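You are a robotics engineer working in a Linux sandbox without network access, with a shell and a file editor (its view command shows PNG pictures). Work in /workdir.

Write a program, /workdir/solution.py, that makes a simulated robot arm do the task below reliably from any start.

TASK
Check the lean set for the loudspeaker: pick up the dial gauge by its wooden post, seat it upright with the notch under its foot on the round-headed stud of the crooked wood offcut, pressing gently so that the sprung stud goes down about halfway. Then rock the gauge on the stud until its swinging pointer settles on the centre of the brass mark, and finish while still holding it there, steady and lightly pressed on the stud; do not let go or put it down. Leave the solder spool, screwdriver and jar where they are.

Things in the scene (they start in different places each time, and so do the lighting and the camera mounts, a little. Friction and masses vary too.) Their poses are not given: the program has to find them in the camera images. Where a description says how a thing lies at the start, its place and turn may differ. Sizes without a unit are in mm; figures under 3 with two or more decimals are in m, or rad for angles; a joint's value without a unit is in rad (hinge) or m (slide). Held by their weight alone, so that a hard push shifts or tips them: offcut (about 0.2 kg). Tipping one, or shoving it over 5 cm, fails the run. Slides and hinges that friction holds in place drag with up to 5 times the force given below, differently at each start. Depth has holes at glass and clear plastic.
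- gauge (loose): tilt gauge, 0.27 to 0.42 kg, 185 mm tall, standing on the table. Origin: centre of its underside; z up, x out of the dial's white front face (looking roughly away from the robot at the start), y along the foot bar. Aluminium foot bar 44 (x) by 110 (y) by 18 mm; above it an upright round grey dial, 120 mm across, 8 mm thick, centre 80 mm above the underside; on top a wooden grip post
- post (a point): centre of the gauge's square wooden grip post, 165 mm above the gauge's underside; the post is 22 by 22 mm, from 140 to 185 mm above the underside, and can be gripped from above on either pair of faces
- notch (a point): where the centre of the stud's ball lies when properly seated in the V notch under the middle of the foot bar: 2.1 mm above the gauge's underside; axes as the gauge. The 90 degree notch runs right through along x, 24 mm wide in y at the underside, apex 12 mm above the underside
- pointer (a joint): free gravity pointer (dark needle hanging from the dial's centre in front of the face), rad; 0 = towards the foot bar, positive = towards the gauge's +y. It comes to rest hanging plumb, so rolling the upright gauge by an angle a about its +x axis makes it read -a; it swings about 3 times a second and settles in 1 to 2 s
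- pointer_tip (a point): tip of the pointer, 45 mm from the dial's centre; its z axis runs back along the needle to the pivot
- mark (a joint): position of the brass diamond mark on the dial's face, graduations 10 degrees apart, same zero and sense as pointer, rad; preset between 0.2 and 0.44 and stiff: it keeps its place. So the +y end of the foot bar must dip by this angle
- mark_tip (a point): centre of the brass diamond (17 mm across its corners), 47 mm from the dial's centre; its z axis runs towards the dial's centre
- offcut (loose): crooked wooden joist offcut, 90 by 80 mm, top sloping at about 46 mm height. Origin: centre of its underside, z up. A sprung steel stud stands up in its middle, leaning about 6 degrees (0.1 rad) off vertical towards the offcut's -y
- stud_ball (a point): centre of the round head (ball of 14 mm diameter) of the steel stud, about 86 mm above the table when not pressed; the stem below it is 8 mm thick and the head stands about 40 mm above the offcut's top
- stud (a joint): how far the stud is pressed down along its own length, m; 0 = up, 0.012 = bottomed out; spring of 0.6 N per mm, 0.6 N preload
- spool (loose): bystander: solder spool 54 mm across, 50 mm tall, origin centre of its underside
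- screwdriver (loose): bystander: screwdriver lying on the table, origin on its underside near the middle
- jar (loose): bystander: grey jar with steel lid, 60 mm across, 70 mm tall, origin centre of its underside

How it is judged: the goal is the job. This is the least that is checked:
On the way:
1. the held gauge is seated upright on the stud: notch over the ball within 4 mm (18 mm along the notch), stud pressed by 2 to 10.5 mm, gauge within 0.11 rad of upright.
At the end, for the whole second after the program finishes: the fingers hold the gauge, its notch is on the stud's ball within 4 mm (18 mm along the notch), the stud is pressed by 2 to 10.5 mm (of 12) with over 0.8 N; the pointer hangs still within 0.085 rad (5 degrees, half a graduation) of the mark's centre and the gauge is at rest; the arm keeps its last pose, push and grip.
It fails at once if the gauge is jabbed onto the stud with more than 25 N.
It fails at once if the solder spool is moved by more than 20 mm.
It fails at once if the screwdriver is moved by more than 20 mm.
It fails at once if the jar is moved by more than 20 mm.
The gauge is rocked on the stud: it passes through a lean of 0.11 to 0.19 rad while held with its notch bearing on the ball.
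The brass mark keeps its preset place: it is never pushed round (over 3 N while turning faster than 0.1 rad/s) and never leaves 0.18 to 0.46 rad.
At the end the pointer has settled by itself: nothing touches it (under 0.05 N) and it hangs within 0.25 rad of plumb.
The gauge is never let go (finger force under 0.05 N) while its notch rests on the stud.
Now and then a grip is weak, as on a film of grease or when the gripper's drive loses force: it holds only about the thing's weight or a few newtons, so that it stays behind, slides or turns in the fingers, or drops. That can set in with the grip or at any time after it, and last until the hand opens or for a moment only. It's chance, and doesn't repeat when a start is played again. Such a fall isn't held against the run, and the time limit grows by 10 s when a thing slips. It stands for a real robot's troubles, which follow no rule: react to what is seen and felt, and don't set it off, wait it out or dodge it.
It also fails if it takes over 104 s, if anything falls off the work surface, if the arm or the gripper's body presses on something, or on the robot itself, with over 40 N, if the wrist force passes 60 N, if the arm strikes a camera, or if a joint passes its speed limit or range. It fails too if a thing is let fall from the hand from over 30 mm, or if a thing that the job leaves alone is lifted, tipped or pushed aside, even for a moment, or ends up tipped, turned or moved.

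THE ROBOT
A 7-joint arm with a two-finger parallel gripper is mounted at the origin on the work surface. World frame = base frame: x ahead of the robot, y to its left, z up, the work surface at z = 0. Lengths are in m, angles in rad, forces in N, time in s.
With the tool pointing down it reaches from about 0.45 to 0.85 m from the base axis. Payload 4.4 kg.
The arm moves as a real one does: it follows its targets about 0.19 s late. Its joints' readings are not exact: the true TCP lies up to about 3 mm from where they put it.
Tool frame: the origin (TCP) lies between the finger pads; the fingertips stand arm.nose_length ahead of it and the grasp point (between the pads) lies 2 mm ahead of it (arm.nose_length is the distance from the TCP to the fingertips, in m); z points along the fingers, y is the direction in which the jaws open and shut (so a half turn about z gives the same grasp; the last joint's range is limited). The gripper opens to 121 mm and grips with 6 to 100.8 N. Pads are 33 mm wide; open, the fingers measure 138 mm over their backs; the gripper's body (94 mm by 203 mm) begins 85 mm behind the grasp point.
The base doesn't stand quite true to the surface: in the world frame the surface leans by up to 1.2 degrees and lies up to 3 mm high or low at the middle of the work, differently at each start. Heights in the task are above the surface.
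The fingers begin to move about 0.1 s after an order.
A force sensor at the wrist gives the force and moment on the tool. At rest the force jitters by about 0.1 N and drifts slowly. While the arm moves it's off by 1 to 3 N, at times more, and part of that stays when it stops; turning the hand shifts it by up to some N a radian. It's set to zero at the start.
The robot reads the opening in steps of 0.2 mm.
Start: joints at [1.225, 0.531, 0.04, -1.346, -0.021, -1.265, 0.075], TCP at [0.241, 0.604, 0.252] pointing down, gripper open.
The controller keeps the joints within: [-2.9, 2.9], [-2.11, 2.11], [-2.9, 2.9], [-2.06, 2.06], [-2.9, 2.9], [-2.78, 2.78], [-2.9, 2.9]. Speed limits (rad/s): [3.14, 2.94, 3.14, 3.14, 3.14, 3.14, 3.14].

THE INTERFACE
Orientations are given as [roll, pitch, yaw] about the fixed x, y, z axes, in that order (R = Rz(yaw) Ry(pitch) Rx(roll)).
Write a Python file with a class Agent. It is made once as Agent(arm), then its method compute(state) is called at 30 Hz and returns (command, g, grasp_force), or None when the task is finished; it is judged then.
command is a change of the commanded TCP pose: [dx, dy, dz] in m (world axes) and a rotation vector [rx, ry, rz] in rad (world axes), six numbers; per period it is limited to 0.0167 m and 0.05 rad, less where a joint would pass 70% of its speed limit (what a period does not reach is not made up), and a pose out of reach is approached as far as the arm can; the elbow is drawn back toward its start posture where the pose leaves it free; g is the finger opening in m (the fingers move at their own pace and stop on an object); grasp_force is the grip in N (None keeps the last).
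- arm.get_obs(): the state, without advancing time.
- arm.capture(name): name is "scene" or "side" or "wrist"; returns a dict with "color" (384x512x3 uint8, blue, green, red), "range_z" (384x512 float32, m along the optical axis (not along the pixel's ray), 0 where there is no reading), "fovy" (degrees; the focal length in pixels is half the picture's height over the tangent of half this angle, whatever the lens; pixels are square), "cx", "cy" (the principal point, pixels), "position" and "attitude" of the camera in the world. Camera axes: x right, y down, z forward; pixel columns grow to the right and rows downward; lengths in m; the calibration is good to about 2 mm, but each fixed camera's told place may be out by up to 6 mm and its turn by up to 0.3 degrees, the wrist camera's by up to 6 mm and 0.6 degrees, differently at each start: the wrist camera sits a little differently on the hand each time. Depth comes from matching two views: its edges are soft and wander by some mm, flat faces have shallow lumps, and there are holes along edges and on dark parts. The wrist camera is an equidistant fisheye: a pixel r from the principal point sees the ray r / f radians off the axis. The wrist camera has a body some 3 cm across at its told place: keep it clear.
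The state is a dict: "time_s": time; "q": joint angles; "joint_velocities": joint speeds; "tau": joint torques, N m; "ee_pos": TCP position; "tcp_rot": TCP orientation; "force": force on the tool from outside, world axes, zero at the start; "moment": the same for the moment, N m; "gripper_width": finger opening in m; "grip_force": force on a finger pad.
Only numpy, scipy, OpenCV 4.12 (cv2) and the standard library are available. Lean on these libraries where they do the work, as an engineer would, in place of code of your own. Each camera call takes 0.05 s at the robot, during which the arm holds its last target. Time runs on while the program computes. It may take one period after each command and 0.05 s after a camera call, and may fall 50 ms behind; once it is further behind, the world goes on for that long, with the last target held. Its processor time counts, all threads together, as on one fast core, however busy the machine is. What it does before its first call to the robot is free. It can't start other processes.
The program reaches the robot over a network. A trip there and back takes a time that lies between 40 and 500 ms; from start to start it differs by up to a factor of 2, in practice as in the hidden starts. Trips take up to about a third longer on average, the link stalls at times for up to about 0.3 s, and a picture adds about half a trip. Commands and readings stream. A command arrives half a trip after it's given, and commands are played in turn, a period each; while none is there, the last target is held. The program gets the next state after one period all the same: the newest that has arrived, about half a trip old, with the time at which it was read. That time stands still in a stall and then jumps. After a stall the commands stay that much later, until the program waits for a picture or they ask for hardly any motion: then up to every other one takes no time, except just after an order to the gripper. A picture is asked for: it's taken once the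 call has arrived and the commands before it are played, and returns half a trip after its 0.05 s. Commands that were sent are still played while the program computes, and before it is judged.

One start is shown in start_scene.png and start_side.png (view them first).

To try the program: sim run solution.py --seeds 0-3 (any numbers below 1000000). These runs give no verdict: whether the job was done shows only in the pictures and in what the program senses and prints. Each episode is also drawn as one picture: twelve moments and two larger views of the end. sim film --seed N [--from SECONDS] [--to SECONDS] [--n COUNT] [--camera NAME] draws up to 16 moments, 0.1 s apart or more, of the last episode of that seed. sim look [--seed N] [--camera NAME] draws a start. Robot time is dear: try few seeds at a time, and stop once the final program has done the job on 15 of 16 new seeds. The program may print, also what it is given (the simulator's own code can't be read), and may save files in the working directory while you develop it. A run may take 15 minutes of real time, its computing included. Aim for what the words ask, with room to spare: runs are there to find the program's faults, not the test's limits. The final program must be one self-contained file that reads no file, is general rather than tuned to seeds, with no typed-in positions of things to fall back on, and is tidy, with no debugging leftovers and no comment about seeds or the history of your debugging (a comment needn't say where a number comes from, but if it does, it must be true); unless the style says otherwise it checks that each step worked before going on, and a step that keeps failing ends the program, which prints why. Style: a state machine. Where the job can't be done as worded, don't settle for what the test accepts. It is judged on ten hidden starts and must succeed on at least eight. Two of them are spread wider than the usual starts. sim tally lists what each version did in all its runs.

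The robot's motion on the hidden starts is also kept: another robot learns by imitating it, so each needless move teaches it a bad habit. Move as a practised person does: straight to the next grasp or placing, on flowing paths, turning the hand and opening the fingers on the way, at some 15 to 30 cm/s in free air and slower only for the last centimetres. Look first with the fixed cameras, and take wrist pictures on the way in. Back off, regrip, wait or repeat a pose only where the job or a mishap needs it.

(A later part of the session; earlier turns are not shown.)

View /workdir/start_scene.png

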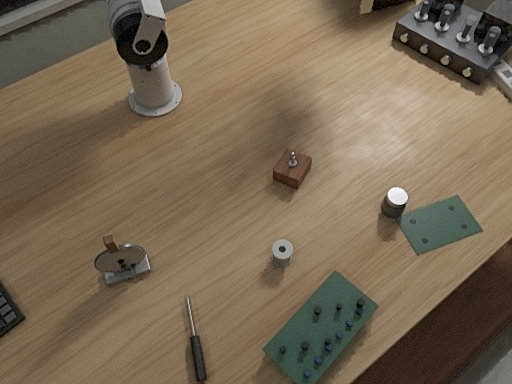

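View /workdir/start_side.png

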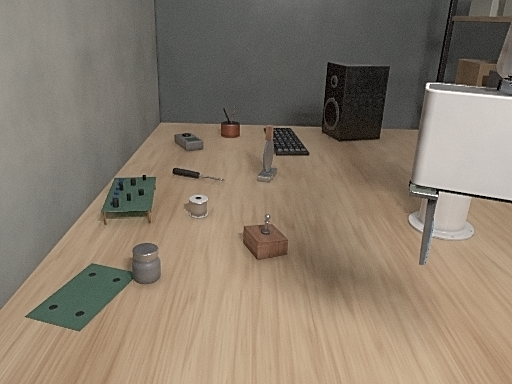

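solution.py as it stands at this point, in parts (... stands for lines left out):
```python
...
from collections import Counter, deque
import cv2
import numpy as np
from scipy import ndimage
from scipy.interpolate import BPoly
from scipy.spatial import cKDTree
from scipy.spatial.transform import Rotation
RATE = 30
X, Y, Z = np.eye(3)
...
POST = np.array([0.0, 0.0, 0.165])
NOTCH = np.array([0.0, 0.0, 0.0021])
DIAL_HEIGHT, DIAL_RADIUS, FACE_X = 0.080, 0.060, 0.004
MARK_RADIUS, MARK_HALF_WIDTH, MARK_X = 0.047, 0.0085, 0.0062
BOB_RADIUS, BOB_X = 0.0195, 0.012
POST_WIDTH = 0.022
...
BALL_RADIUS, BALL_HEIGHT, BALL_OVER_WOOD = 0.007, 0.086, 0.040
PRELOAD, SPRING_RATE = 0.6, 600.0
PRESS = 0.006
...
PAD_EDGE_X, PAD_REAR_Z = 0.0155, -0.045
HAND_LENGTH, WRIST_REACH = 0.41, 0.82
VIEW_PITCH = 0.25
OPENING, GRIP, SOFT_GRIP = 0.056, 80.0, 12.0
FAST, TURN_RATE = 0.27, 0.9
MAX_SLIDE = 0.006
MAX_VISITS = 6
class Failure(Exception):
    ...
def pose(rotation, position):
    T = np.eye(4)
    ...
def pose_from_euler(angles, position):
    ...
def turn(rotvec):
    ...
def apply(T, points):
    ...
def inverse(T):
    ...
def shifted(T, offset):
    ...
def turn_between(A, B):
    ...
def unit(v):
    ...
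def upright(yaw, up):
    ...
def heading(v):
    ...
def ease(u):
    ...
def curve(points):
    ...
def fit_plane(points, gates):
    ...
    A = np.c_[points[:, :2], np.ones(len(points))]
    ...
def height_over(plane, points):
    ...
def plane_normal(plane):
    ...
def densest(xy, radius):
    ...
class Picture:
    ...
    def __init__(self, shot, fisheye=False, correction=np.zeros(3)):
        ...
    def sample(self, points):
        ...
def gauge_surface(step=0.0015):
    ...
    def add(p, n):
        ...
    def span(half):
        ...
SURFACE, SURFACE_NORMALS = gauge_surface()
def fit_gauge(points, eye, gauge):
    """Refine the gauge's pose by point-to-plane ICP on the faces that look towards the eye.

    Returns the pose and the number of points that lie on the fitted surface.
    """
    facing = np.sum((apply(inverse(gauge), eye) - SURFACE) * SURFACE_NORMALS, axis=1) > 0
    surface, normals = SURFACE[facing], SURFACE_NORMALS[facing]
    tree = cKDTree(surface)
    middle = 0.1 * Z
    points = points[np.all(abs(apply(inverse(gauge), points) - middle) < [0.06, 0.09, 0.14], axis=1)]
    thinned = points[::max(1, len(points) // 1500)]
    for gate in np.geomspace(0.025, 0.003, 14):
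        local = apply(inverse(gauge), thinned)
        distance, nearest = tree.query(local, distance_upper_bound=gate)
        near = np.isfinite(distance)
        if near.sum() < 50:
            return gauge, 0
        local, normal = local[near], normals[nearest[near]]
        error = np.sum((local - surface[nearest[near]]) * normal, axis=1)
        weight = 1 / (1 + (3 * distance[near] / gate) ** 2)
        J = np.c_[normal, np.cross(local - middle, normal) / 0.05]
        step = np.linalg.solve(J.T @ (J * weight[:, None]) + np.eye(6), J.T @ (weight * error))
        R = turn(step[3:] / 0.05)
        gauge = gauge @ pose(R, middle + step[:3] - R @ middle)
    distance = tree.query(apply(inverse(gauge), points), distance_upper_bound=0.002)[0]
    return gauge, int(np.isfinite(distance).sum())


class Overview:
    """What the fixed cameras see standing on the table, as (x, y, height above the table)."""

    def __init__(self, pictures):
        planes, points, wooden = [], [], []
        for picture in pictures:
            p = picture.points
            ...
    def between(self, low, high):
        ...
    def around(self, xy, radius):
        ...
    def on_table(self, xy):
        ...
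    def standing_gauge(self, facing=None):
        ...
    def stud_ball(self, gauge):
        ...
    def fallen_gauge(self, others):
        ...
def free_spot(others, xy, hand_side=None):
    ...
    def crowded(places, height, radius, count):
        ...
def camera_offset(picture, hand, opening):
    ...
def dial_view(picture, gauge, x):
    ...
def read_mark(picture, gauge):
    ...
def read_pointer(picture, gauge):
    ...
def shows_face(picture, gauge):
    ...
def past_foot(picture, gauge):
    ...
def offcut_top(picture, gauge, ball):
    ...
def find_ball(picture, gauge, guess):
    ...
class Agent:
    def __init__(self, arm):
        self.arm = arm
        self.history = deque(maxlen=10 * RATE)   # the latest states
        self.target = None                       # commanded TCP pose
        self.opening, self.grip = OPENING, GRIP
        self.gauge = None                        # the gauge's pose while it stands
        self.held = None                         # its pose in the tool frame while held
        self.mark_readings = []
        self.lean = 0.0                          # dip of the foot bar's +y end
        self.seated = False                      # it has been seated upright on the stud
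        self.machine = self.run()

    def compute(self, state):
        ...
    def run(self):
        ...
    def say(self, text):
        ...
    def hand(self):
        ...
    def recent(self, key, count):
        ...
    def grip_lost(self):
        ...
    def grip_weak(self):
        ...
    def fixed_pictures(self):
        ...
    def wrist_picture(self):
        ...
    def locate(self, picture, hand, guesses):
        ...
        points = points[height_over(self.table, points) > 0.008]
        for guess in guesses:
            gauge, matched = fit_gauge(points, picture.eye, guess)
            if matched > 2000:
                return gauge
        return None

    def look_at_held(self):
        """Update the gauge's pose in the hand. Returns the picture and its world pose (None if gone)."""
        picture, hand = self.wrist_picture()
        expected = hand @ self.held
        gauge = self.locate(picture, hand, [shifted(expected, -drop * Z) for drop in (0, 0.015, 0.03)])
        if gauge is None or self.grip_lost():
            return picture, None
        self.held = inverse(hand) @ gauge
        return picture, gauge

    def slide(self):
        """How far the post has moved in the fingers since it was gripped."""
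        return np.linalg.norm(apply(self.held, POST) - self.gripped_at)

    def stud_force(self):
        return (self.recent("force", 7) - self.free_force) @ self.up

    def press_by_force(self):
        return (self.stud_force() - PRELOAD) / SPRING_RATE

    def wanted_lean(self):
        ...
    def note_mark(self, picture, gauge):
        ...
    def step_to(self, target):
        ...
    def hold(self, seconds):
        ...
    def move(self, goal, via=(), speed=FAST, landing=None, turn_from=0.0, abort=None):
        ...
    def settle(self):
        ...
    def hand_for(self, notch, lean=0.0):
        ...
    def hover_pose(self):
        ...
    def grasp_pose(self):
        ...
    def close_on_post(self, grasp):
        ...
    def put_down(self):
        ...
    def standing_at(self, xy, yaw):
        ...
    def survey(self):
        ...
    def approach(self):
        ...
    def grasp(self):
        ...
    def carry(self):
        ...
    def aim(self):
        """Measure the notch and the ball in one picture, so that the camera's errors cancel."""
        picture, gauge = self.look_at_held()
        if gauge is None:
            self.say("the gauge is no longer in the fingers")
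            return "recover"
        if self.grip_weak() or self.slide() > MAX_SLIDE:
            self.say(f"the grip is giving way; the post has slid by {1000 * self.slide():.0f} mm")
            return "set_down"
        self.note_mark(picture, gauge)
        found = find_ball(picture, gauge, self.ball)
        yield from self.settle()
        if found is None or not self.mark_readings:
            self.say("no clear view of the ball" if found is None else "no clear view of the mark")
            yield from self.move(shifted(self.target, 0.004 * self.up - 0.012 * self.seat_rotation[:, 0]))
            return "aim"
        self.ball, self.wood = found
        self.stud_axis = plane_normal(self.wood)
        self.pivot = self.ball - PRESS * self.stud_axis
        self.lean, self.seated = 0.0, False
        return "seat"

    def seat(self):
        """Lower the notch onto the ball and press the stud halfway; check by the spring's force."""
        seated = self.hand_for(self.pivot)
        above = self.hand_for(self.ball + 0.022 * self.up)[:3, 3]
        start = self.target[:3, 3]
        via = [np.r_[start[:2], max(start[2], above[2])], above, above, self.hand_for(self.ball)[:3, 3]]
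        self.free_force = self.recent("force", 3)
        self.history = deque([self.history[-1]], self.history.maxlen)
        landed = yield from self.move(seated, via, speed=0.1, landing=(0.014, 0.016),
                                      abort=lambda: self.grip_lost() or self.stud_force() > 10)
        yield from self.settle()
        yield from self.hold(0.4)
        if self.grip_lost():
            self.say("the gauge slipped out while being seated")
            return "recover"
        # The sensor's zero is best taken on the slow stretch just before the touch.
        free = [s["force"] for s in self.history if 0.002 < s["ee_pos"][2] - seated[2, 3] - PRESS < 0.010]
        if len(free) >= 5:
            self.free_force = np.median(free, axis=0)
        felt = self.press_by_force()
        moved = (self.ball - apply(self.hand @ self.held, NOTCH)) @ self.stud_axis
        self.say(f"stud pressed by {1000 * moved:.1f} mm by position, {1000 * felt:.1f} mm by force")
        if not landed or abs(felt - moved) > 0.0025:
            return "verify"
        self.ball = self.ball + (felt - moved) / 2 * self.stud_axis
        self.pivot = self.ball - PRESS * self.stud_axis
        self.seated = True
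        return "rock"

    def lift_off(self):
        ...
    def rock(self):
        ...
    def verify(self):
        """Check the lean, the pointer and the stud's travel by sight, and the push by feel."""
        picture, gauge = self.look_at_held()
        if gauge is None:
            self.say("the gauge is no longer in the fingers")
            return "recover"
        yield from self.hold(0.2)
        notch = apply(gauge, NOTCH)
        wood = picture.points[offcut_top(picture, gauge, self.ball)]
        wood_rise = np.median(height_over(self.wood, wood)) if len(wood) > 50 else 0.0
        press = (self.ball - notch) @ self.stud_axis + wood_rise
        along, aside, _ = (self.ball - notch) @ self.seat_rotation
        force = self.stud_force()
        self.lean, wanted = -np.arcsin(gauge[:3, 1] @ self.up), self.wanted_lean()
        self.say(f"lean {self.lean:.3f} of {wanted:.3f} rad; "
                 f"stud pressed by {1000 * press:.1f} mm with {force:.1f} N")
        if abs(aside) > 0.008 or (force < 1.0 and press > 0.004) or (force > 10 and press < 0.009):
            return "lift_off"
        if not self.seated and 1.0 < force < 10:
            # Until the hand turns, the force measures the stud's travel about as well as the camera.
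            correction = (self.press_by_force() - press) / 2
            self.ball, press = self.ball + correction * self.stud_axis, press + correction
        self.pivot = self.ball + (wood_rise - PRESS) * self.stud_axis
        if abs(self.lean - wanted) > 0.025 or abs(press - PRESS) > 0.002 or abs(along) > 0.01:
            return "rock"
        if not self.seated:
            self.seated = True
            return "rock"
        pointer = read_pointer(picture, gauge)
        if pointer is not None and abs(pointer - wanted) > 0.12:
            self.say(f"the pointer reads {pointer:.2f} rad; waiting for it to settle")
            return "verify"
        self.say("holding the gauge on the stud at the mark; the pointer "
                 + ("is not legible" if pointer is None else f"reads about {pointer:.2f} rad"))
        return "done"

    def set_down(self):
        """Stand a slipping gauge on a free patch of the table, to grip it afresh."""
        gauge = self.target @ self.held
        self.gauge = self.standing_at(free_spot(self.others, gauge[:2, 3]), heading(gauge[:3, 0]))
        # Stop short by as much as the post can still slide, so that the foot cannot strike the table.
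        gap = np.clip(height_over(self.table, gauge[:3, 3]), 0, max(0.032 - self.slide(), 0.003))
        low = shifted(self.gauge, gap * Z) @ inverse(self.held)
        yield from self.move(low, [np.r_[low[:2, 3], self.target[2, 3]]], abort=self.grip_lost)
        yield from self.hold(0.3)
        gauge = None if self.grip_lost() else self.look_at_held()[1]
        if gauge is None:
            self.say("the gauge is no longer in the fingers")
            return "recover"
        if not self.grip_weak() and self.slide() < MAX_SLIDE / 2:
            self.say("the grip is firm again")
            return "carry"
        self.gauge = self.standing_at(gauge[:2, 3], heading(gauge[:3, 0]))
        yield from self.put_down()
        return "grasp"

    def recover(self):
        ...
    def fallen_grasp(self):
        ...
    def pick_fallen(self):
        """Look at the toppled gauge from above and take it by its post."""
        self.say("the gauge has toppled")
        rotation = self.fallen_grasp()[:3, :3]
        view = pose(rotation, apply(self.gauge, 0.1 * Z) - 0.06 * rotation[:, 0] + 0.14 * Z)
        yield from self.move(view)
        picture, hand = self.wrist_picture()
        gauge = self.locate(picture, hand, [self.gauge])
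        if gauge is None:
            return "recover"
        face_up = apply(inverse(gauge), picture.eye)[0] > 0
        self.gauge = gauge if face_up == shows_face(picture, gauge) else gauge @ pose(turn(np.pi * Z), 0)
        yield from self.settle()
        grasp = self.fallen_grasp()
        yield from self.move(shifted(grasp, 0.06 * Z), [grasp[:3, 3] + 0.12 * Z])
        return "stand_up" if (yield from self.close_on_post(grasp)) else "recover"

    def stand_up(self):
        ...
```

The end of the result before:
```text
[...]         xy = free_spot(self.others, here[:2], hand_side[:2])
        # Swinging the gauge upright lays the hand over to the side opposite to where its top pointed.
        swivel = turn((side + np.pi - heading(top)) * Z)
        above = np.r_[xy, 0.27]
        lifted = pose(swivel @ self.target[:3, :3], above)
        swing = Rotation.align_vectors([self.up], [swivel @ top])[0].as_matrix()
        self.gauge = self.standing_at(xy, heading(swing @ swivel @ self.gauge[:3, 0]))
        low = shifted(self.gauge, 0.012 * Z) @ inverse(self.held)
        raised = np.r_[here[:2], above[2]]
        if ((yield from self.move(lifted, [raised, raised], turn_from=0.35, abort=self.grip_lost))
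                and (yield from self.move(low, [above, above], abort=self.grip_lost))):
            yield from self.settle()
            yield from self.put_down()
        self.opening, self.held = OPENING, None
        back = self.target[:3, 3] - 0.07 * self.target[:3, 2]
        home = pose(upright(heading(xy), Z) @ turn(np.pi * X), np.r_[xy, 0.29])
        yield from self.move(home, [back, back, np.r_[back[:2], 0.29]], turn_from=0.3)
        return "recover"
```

```bash
cd /workdir; python3 - <<'E'
s=open('solution.py').read()
def rep(a,b,n=1):
    global s
    assert s.count(a)==n,(s.count(a),a)
    s=s.replace(a,b)
def between(a,b,new):
    global s
    i=s.index(a);j=s.index(b,i) if b else len(s)
    s=s[:i]+new+s[j:]
between("        self.gauge = None                        #","        self.machine =",'''        self.camera_mount = None                 # the wrist camera's told pose on the hand
        self.camera_correction = None            # and its measured offset from there
        self.table = self.up = None              # the table's plane, and its normal
        self.others = None                       # points on everything but the gauge
        self.gauge = None                        # the gauge's pose on the table
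        self.held = None                         # its pose in the tool frame while held
        self.gripped_at = None                   # the post's place in the tool frame when gripped
        self.mark_readings = []
        self.ball = None                         # centre of the stud's ball, unpressed
        self.wood = self.stud_axis = None        # the plane of the offcut's top, and its normal
        self.pivot = None                        # where the notch belongs, with the stud pressed
        self.seat_rotation = None                # the gauge's rotation when upright on the stud
        self.free_force = None                   # the wrist force with the gauge hanging free
        self.lean = 0.0                          # dip of the foot bar's +y end
        self.seated = False                      # it has been seated upright on the stud
''')
between("    def look_at_held","    def slide",'''    def look_at_held(self):
        """Update the gauge's pose in the hand. Returns the picture and its world pose (None if gone)."""
        for _ in range(3):
            picture, hand = self.wrist_picture()
            if self.grip_lost():
                self.say("the gauge is no longer in the fingers")
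                return picture, None
            slid = [shifted(hand @ self.held, -drop * Z) for drop in (0, 0.015, 0.03)]
            turned = [hand @ pose(turn(angle * Y), 0) @ self.held for angle in (-0.25, 0.25, -0.5, 0.5)]
            gauge = self.locate(picture, hand, slid + turned)
            if gauge is not None:
                self.held = inverse(hand) @ gauge
                return picture, gauge
        raise Failure("the fingers hold something, but the gauge cannot be made out in them")

''')
rep('''        if gauge is None:
            self.say("the gauge is no longer in the fingers")
            return "recover"''','''        if gauge is None:
            return "recover"''',3)
between("        self.gauge = self.standing_at(free_spot(","        low = shifted(self.gauge, gap",'''        if np.linalg.norm(gauge[:2, 3] - self.gauge[:2, 3]) > 0.02:
            self.gauge = self.standing_at(free_spot(self.others, gauge[:2, 3]), heading(gauge[:3, 0]))
        # Stop short: a gauge that has slid must not strike the table, nor the fingers one that has fallen.
        gap = np.clip(height_over(self.table, gauge[:3, 3]), 0, max(0.042 - self.slide(), 0.003))
''')
rep("        gauge = None if self.grip_lost() else self.look_at_held()[1]\n","        _, gauge = self.look_at_held()\n")
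rep("""        yield from self.move(low, [np.r_[low[:2, 3], self.target[2, 3]]], abort=self.grip_lost)
        yield from self.hold(0.3)
""","""        if not (yield from self.move(low, [np.r_[low[:2, 3], self.target[2, 3]]], abort=self.grip_lost)):
            self.say("the gauge is no longer in the fingers")
            return "recover"
        yield from self.hold(0.3)
""")
rep("        self.history = deque([self.history[-1]], self.history.maxlen)\n","        began = self.history[-1][\"time_s\"]\n")
rep("""for s in self.history if 0.002 <""","""for s in self.history
                if s["time_s"] > began and 0.002 <""")
rep("face_up = apply(inverse(gauge), picture.eye)[0] > 0\n        self.gauge = gauge if face_up ==","from_front = apply(inverse(gauge), picture.eye)[0] > 0\n        self.gauge = gauge if from_front ==")
rep('''    """What the fixed cameras see standing on the table, as (x, y, height above the table)."""''','''    """What the cameras see standing on the table, as (x, y, height); the first one looks from above."""''')
open('solution.py','w').write(s)
E
sim run solution.py --seeds 100-105
```

```text
seed 100: ran (19.41 s, 0.05 s of it while the program computed)
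  peaks (forces smoothed over 0.04 s; joint_speed as a share of its limit): {'wrist_N': 4.25, 'joint_speed': 0.21}
  printed:
     14.0 s  stud pressed by 5.3 mm by position, 4.8 mm by force
     17.6 s  lean 0.410 of 0.410 rad; stud pressed by 5.1 mm with 4.0 N
     17.6 s  holding the gauge on the stud at the mark; the pointer reads about 0.42 rad
seed 101: ran (16.47 s, 0.05 s of it while the program computed)
  peaks (forces smoothed over 0.04 s; joint_speed as a share of its limit): {'wrist_N': 3.68, 'joint_speed': 0.18}
  printed:
     12.1 s  stud pressed by 5.4 mm by position, 4.6 mm by force
     14.9 s  lean 0.296 of 0.298 rad; stud pressed by 4.9 mm with 3.2 N
     14.9 s  holding the gauge on the stud at the mark; the pointer reads about 0.32 rad
seed 102: ran (16.36 s, 0.05 s of it while the program computed)
  peaks (forces smoothed over 0.04 s; joint_speed as a share of its limit): {'wrist_N': 4.55, 'joint_speed': 0.15}
  printed:
     11.9 s  stud pressed by 5.9 mm by position, 4.9 mm by force
     14.7 s  lean 0.251 of 0.250 rad; stud pressed by 5.3 mm with 3.8 N
     14.7 s  holding the gauge on the stud at the mark; the pointer reads about 0.27 rad
seed 103: ran (19.57 s, 0.05 s of it while the program computed)
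  peaks (forces smoothed over 0.04 s; joint_speed as a share of its limit): {'wrist_N': 4.94, 'joint_speed': 0.14}
  printed:
     15.0 s  stud pressed by 5.6 mm by position, 5.8 mm by force
     17.9 s  lean 0.246 of 0.243 rad; stud pressed by 5.3 mm with 4.2 N
     17.9 s  holding the gauge on the stud at the mark; the pointer reads about 0.23 rad
seed 104: ran (15.5 s, 0.05 s of it while the program computed)
  peaks (forces smoothed over 0.04 s; joint_speed as a share of its limit): {'wrist_N': 4.66, 'joint_speed': 0.17}
  printed:
     11.0 s  stud pressed by 5.6 mm by position, 4.0 mm by force
     13.9 s  lean 0.272 of 0.273 rad; stud pressed by 5.5 mm with 4.3 N
     13.9 s  holding the gauge on the stud at the mark; the pointer reads about 0.22 rad
seed 105: ran (17.92 s, 0.06 s of it while the program computed)
  peaks (forces smoothed over 0.04 s; joint_speed as a share of its limit): {'wrist_N': 4.89, 'joint_speed': 0.13}
  printed:
     13.0 s  stud pressed by 5.5 mm by position, 4.1 mm by force
     16.2 s  lean 0.342 of 0.348 rad; stud pressed by 5.0 mm with 3.4 N
     16.2 s  holding the gauge on the stud at the mark; the pointer reads about 0.39 rad
seed 100 drawn, picture: /workdir/pics/film_27_100.png
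seed 101 drawn, picture: /workdir/pics/film_27_101.png
seed 102 drawn, picture: /workdir/pics/film_27_102.png
seed 103 drawn, picture: /workdir/pics/film_27_103.png
seed 104 drawn, picture: /workdir/pics/film_27_104.png
seed 105 drawn, picture: /workdir/pics/film_27_105.png
6 run
```

```bash
cd /workdir; cat > ends.py <<'E'
import cv2,sys,glob,numpy as np
r=[]
for s in sys.argv[1:]:
    I=cv2.imread(sorted(glob.glob(f'pics/film_*_{s}.png'))[-1])[675:]
    a=cv2.resize(I[150:260,240:360],None,fx=3,fy=3,interpolation=cv2.INTER_CUBIC);b=cv2.resize(I[140:380,730:1010],(385,330))
    o=np.hstack([np.clip(a*1.4,0,255).astype('u1'),b]);cv2.putText(o,s,(5,20),0,.7,(0,255,255),2);r.append(o)
while len(r)%2: r.append(0*r[0])
cv2.imwrite('d/a.png',np.vstack([np.hstack(r[i:i+2]) for i in range(0,len(r),2)]))
E
python3 ends.py 100 101 102 103 104 105
```

View /workdir/d/a.png

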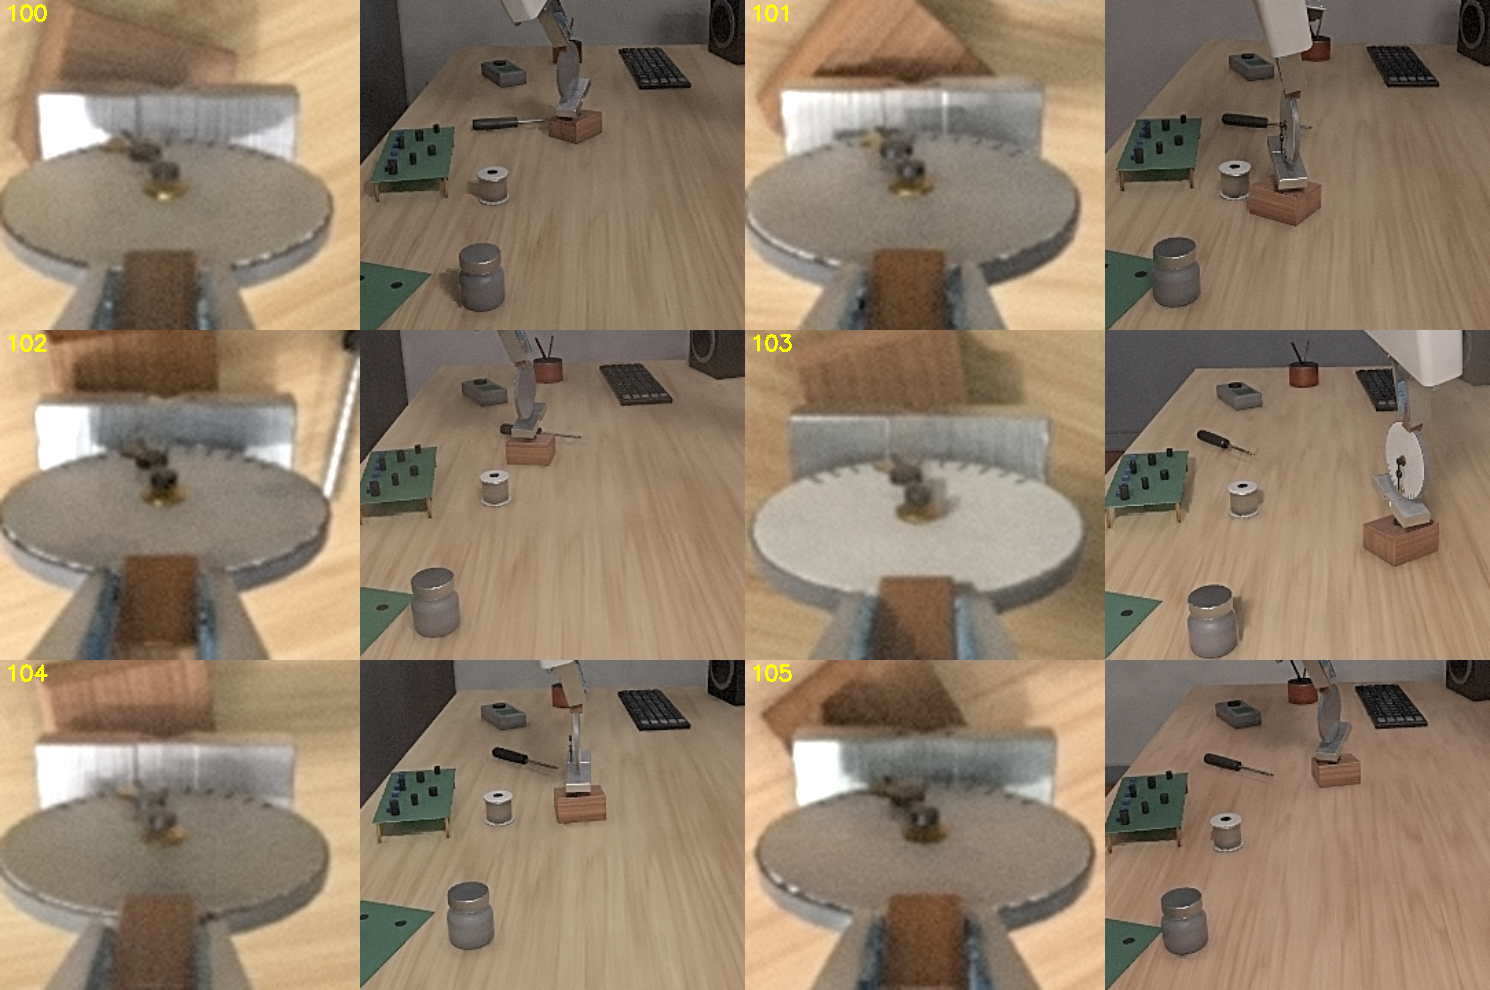

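```bash
cd /workdir; sim run solution.py --seeds 106-110 | grep -v drawn; sim run solution.py --seeds 111-115 | grep -v drawn; python3 ends.py $(seq 106 115); sim tally | tail -4
```

View /workdir/d/a.png

```text
seed 106: ran (17.8 s, 0.06 s of it while the program computed)
  peaks (forces smoothed over 0.04 s; joint_speed as a share of its limit): {'wrist_N': 4.26, 'joint_speed': 0.14}
  printed:
     13.4 s  stud pressed by 5.4 mm by position, 5.4 mm by force
     16.2 s  lean 0.276 of 0.273 rad; stud pressed by 4.9 mm with 3.0 N
     16.2 s  holding the gauge on the stud at the mark; the pointer reads about 0.29 rad
seed 107: ran (17.23 s)
  peaks (forces smoothed over 0.04 s; joint_speed as a share of its limit): {'wrist_N': 4.58, 'joint_speed': 0.14}
  printed:
     12.3 s  stud pressed by 5.9 mm by position, 5.1 mm by force
     15.6 s  lean 0.408 of 0.410 rad; stud pressed by 4.1 mm with 3.9 N
     15.6 s  holding the gauge on the stud at the mark; the pointer reads about 0.43 rad
seed 108: ran (17.05 s, 0.05 s of it while the program computed)
  peaks (forces smoothed over 0.04 s; joint_speed as a share of its limit): {'wrist_N': 3.76, 'joint_speed': 0.13}
  printed:
     12.2 s  stud pressed by 6.1 mm by position, 5.5 mm by force
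     15.4 s  lean 0.342 of 0.340 rad; stud pressed by 5.7 mm with 3.8 N
     15.4 s  holding the gauge on the stud at the mark; the pointer reads about 0.37 rad
seed 109: ran (19.12 s, 0.06 s of it while the program computed)
  peaks (forces smoothed over 0.04 s; joint_speed as a share of its limit): {'wrist_N': 4.6, 'joint_speed': 0.16}
  printed:
     14.3 s  stud pressed by 5.2 mm by position, 3.7 mm by force
     17.3 s  lean 0.245 of 0.250 rad; stud pressed by 5.8 mm with 3.1 N
     17.3 s  holding the gauge on the stud at the mark; the pointer reads about 0.20 rad
seed 110: ran (18.97 s, 0.07 s of it while the program computed)
  peaks (forces smoothed over 0.04 s; joint_speed as a share of its limit): {'wrist_N': 4.35, 'joint_speed': 0.17}
  printed:
     13.5 s  stud pressed by 5.4 mm by position, 4.3 mm by force
     17.1 s  lean 0.401 of 0.400 rad; stud pressed by 4.7 mm with 4.6 N
     17.1 s  holding the gauge on the stud at the mark; the pointer reads about 0.42 rad
5 run
seed 111: ran (16.74 s, 0.05 s of it while the program computed)
  peaks (forces smoothed over 0.04 s; joint_speed as a share of its limit): {'wrist_N': 4.96, 'joint_speed': 0.15}
  printed:
     12.0 s  stud pressed by 5.6 mm by position, 5.3 mm by force
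     15.0 s  lean 0.327 of 0.330 rad; stud pressed by 4.9 mm with 4.1 N
     15.0 s  holding the gauge on the stud at the mark; the pointer reads about 0.34 rad
seed 112: ran (16.61 s, 0.07 s of it while the program computed)
  peaks (forces smoothed over 0.04 s; joint_speed as a share of its limit): {'wrist_N': 3.92, 'joint_speed': 0.21}
  printed:
     12.0 s  stud pressed by 5.6 mm by position, 5.0 mm by force
     14.9 s  lean 0.284 of 0.285 rad; stud pressed by 4.8 mm with 4.0 N
     14.9 s  holding the gauge on the stud at the mark; the pointer reads about 0.31 rad
seed 113: ran (15.71 s)
  peaks (forces smoothed over 0.04 s; joint_speed as a share of its limit): {'wrist_N': 5.12, 'joint_speed': 0.15}
  printed:
     11.3 s  stud pressed by 6.1 mm by position, 5.1 mm by force
     14.1 s  lean 0.245 of 0.248 rad; stud pressed by 6.0 mm with 4.2 N
     14.1 s  holding the gauge on the stud at the mark; the pointer reads about 0.22 rad
seed 114: ran (18.62 s, 0.05 s of it while the program computed)
  peaks (forces smoothed over 0.04 s; joint_speed as a share of its limit): {'wrist_N': 4.29, 'joint_speed': 0.13}
  printed:
     13.8 s  stud pressed by 5.9 mm by position, 5.6 mm by force
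     17.0 s  lean 0.408 of 0.405 rad; stud pressed by 5.0 mm with 4.1 N
     17.0 s  holding the gauge on the stud at the mark; the pointer reads about 0.45 rad
seed 115: ran (18.28 s, 0.07 s of it while the program computed)
  peaks (forces smoothed over 0.04 s; joint_speed as a share of its limit): {'wrist_N': 4.99, 'joint_speed': 0.13}
  printed:
     13.8 s  stud pressed by 5.4 mm by position, 4.7 mm by force
     16.7 s  lean 0.302 of 0.303 rad; stud pressed by 4.6 mm with 2.8 N
     16.7 s  holding the gauge on the stud at the mark; the pointer reads about 0.32 rad
5 run
version 5, dev.py: 3 runs, on seeds 6-8; peak wrist force 28 N, highest fall 87 mm, largest shift of a thing to be left alone 0 mm
version 6, dev.py: 2 runs, on seeds 2-3; peak wrist force 7 N, highest fall 7 mm, largest shift of a thing to be left alone 0 mm
version 7, dev.py: 1 runs, on seeds 1; peak wrist force 6 N, highest fall 4 mm, largest shift of a thing to be left alone 0 mm
version 8, solution.py as it stands: 16 runs, on seeds 100-115; peak wrist force 5 N, highest fall 0 mm, largest shift of a thing to be left alone 0 mm
```

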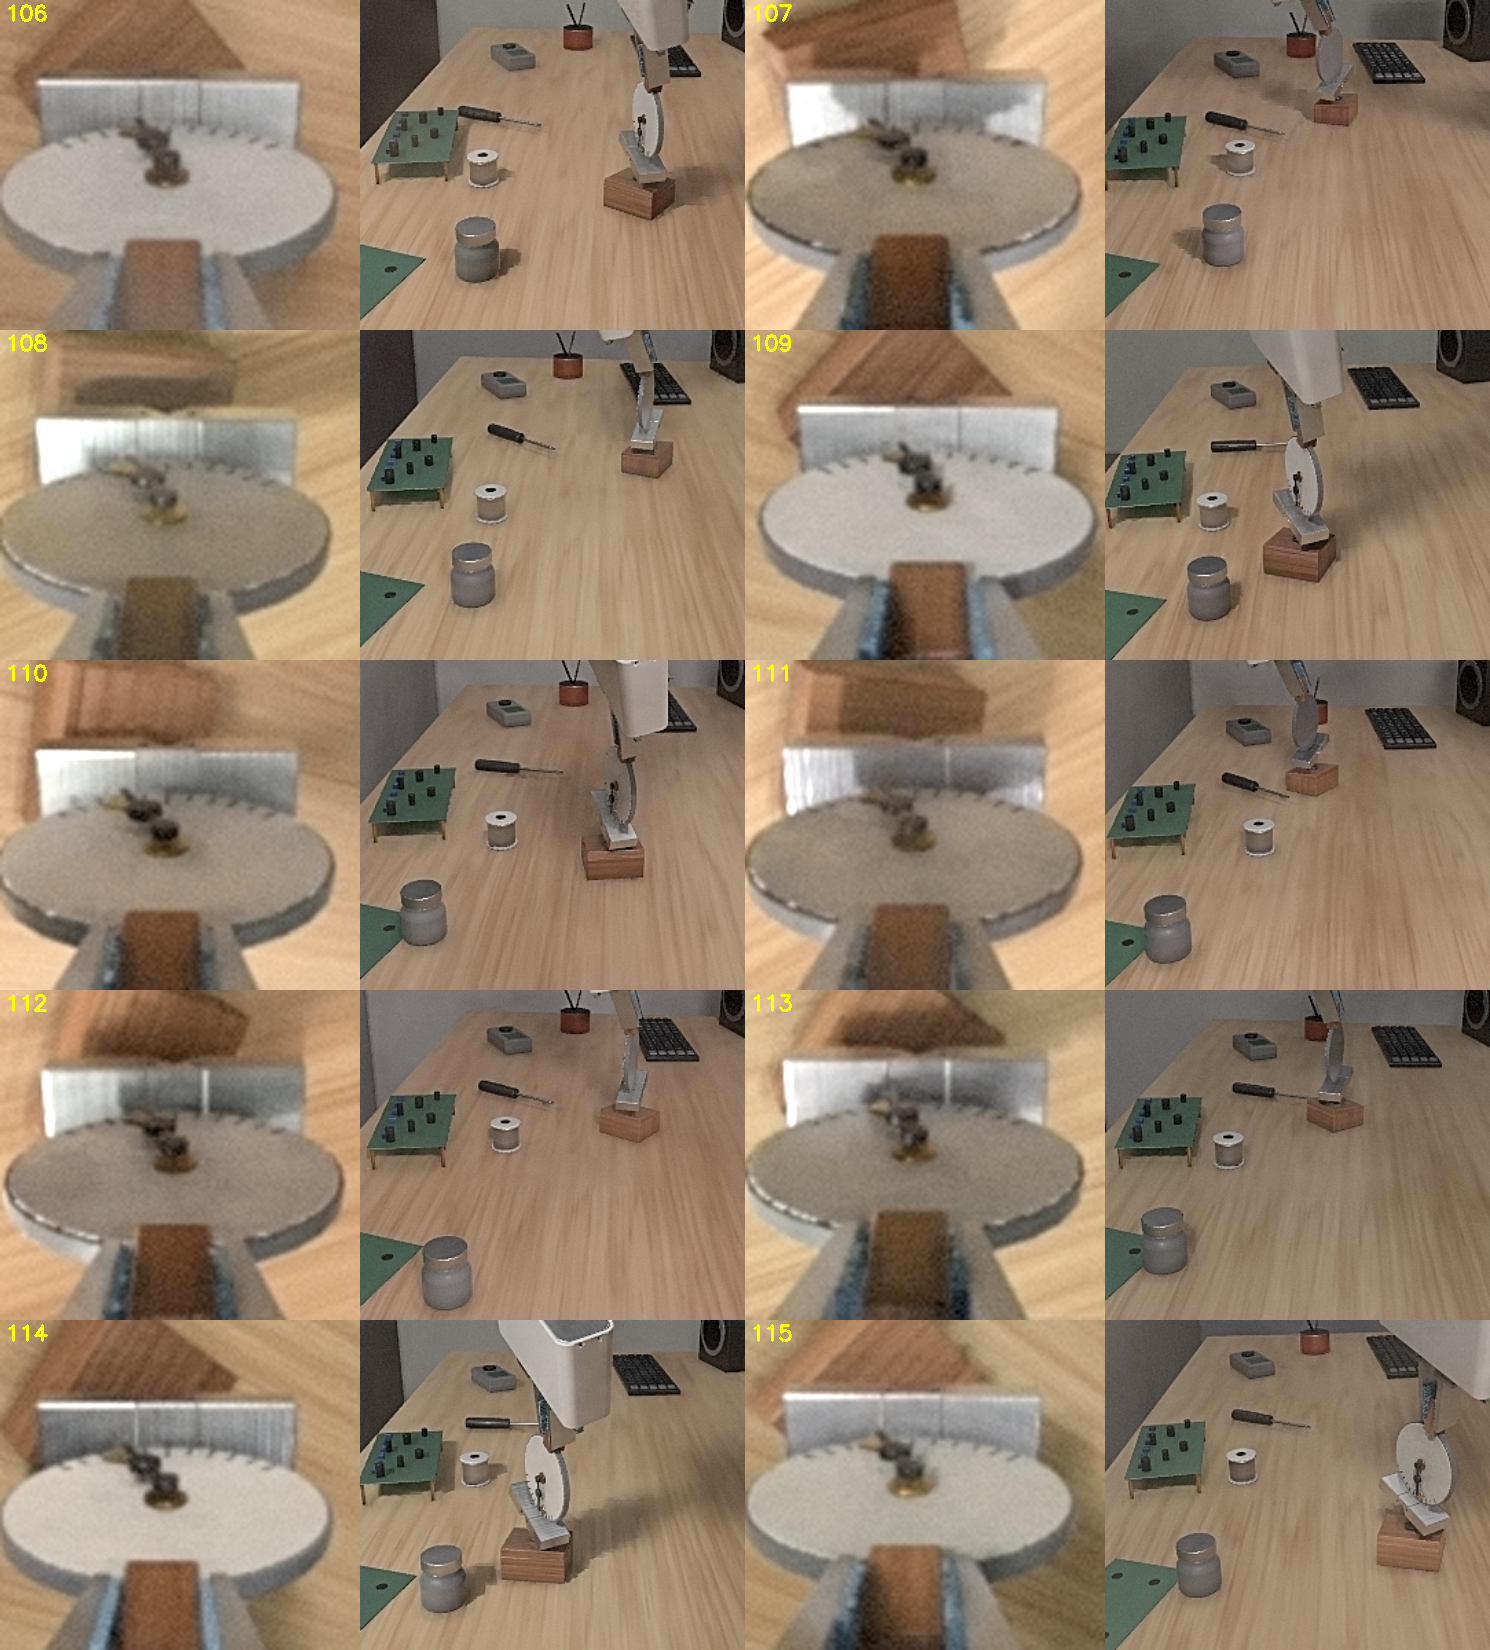

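```bash
cd /workdir; cat > d/replay.py <<'E'
import sys;sys.path.insert(0,'.')
from solution import *
import pickle
d=pickle.load(open('d/r7610.pkl','rb'));pics=d['pics']
print([(p[0],p[2]) for p in pics])
def trial(weak_at,order):
    class Arm:
        nose_length=.014
        def capture(s,n): return pics[order.pop(0)][1]
        def get_obs(s): return st
    a=Agent(Arm());st=dict(d['log'][0][0]);n=0;seq=[];weak=False;w=.121;lo=9
    for i in range(900):
        r=a.compute(st)
        name=a.machine.gi_frame.f_locals['state'] if r else 'end'
        if not seq or seq[-1][0]!=name: seq.append((name,(a.target[:3,3]*1000).round().tolist()))
        if r is None or (name=='carry' and n>=weak_at and seq[-2][0]=='grasp' and len(seq)>4): break
        assert np.isfinite(r[0]).all() and np.linalg.norm(r[0][:3])<.0167 and np.linalg.norm(r[0][3:])<.05
        n+=name=='carry'
        if n==weak_at and name=='carry': weak=True
        if r[1]>0: weak=False
        st=dict(st,time_s=i/30,ee_pos=a.target[:3,3],tcp_rot=Rotation.from_matrix(a.target[:3,:3]).as_euler('xyz'),gripper_width=max(r[1],.0217),grip_force=0 if r[1]>0 else 7 if weak else r[2])
    print(seq)
trial(5,[0,1,2,3,4]);trial(40,[0,1,2,3,4])
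E
python3 d/replay.py; grep -n -i "seed\|debug\|pickle\|open(" solution.py; sim tally | tail -1
```

```text
[('scene', 'survey'), ('side', 'survey'), ('wrist', 'survey'), ('wrist', 'approach'), ('wrist', 'set_down'), ('wrist', 'approach'), ('wrist', 'set_down'), ('scene', 'recover'), ('side', 'recover'), ('wrist', 'recover'), ('wrist', 'approach'), ('wrist', 'aim'), ('wrist', 'verify')]
  4.6 s  the grip gave way while carrying
[('approach', [241.0, 603.0, 252.0]), ('grasp', [499.0, -41.0, 228.0]), ('carry', [481.0, -39.0, 168.0]), ('set_down', [481.0, -39.0, 177.0]), ('grasp', [481.0, -39.0, 170.0]), ('carry', [481.0, -39.0, 168.0])]
  5.7 s  the grip gave way while carrying
[('approach', [241.0, 603.0, 252.0]), ('grasp', [499.0, -41.0, 228.0]), ('carry', [481.0, -39.0, 168.0]), ('set_down', [491.0, 153.0, 288.0]), ('grasp', [481.0, -39.0, 170.0]), ('carry', [481.0, -39.0, 168.0])]
version 8, solution.py as it stands: 16 runs, on seeds 100-115; peak wrist force 5 N, highest fall 0 mm, largest shift of a thing to be left alone 0 mm
```

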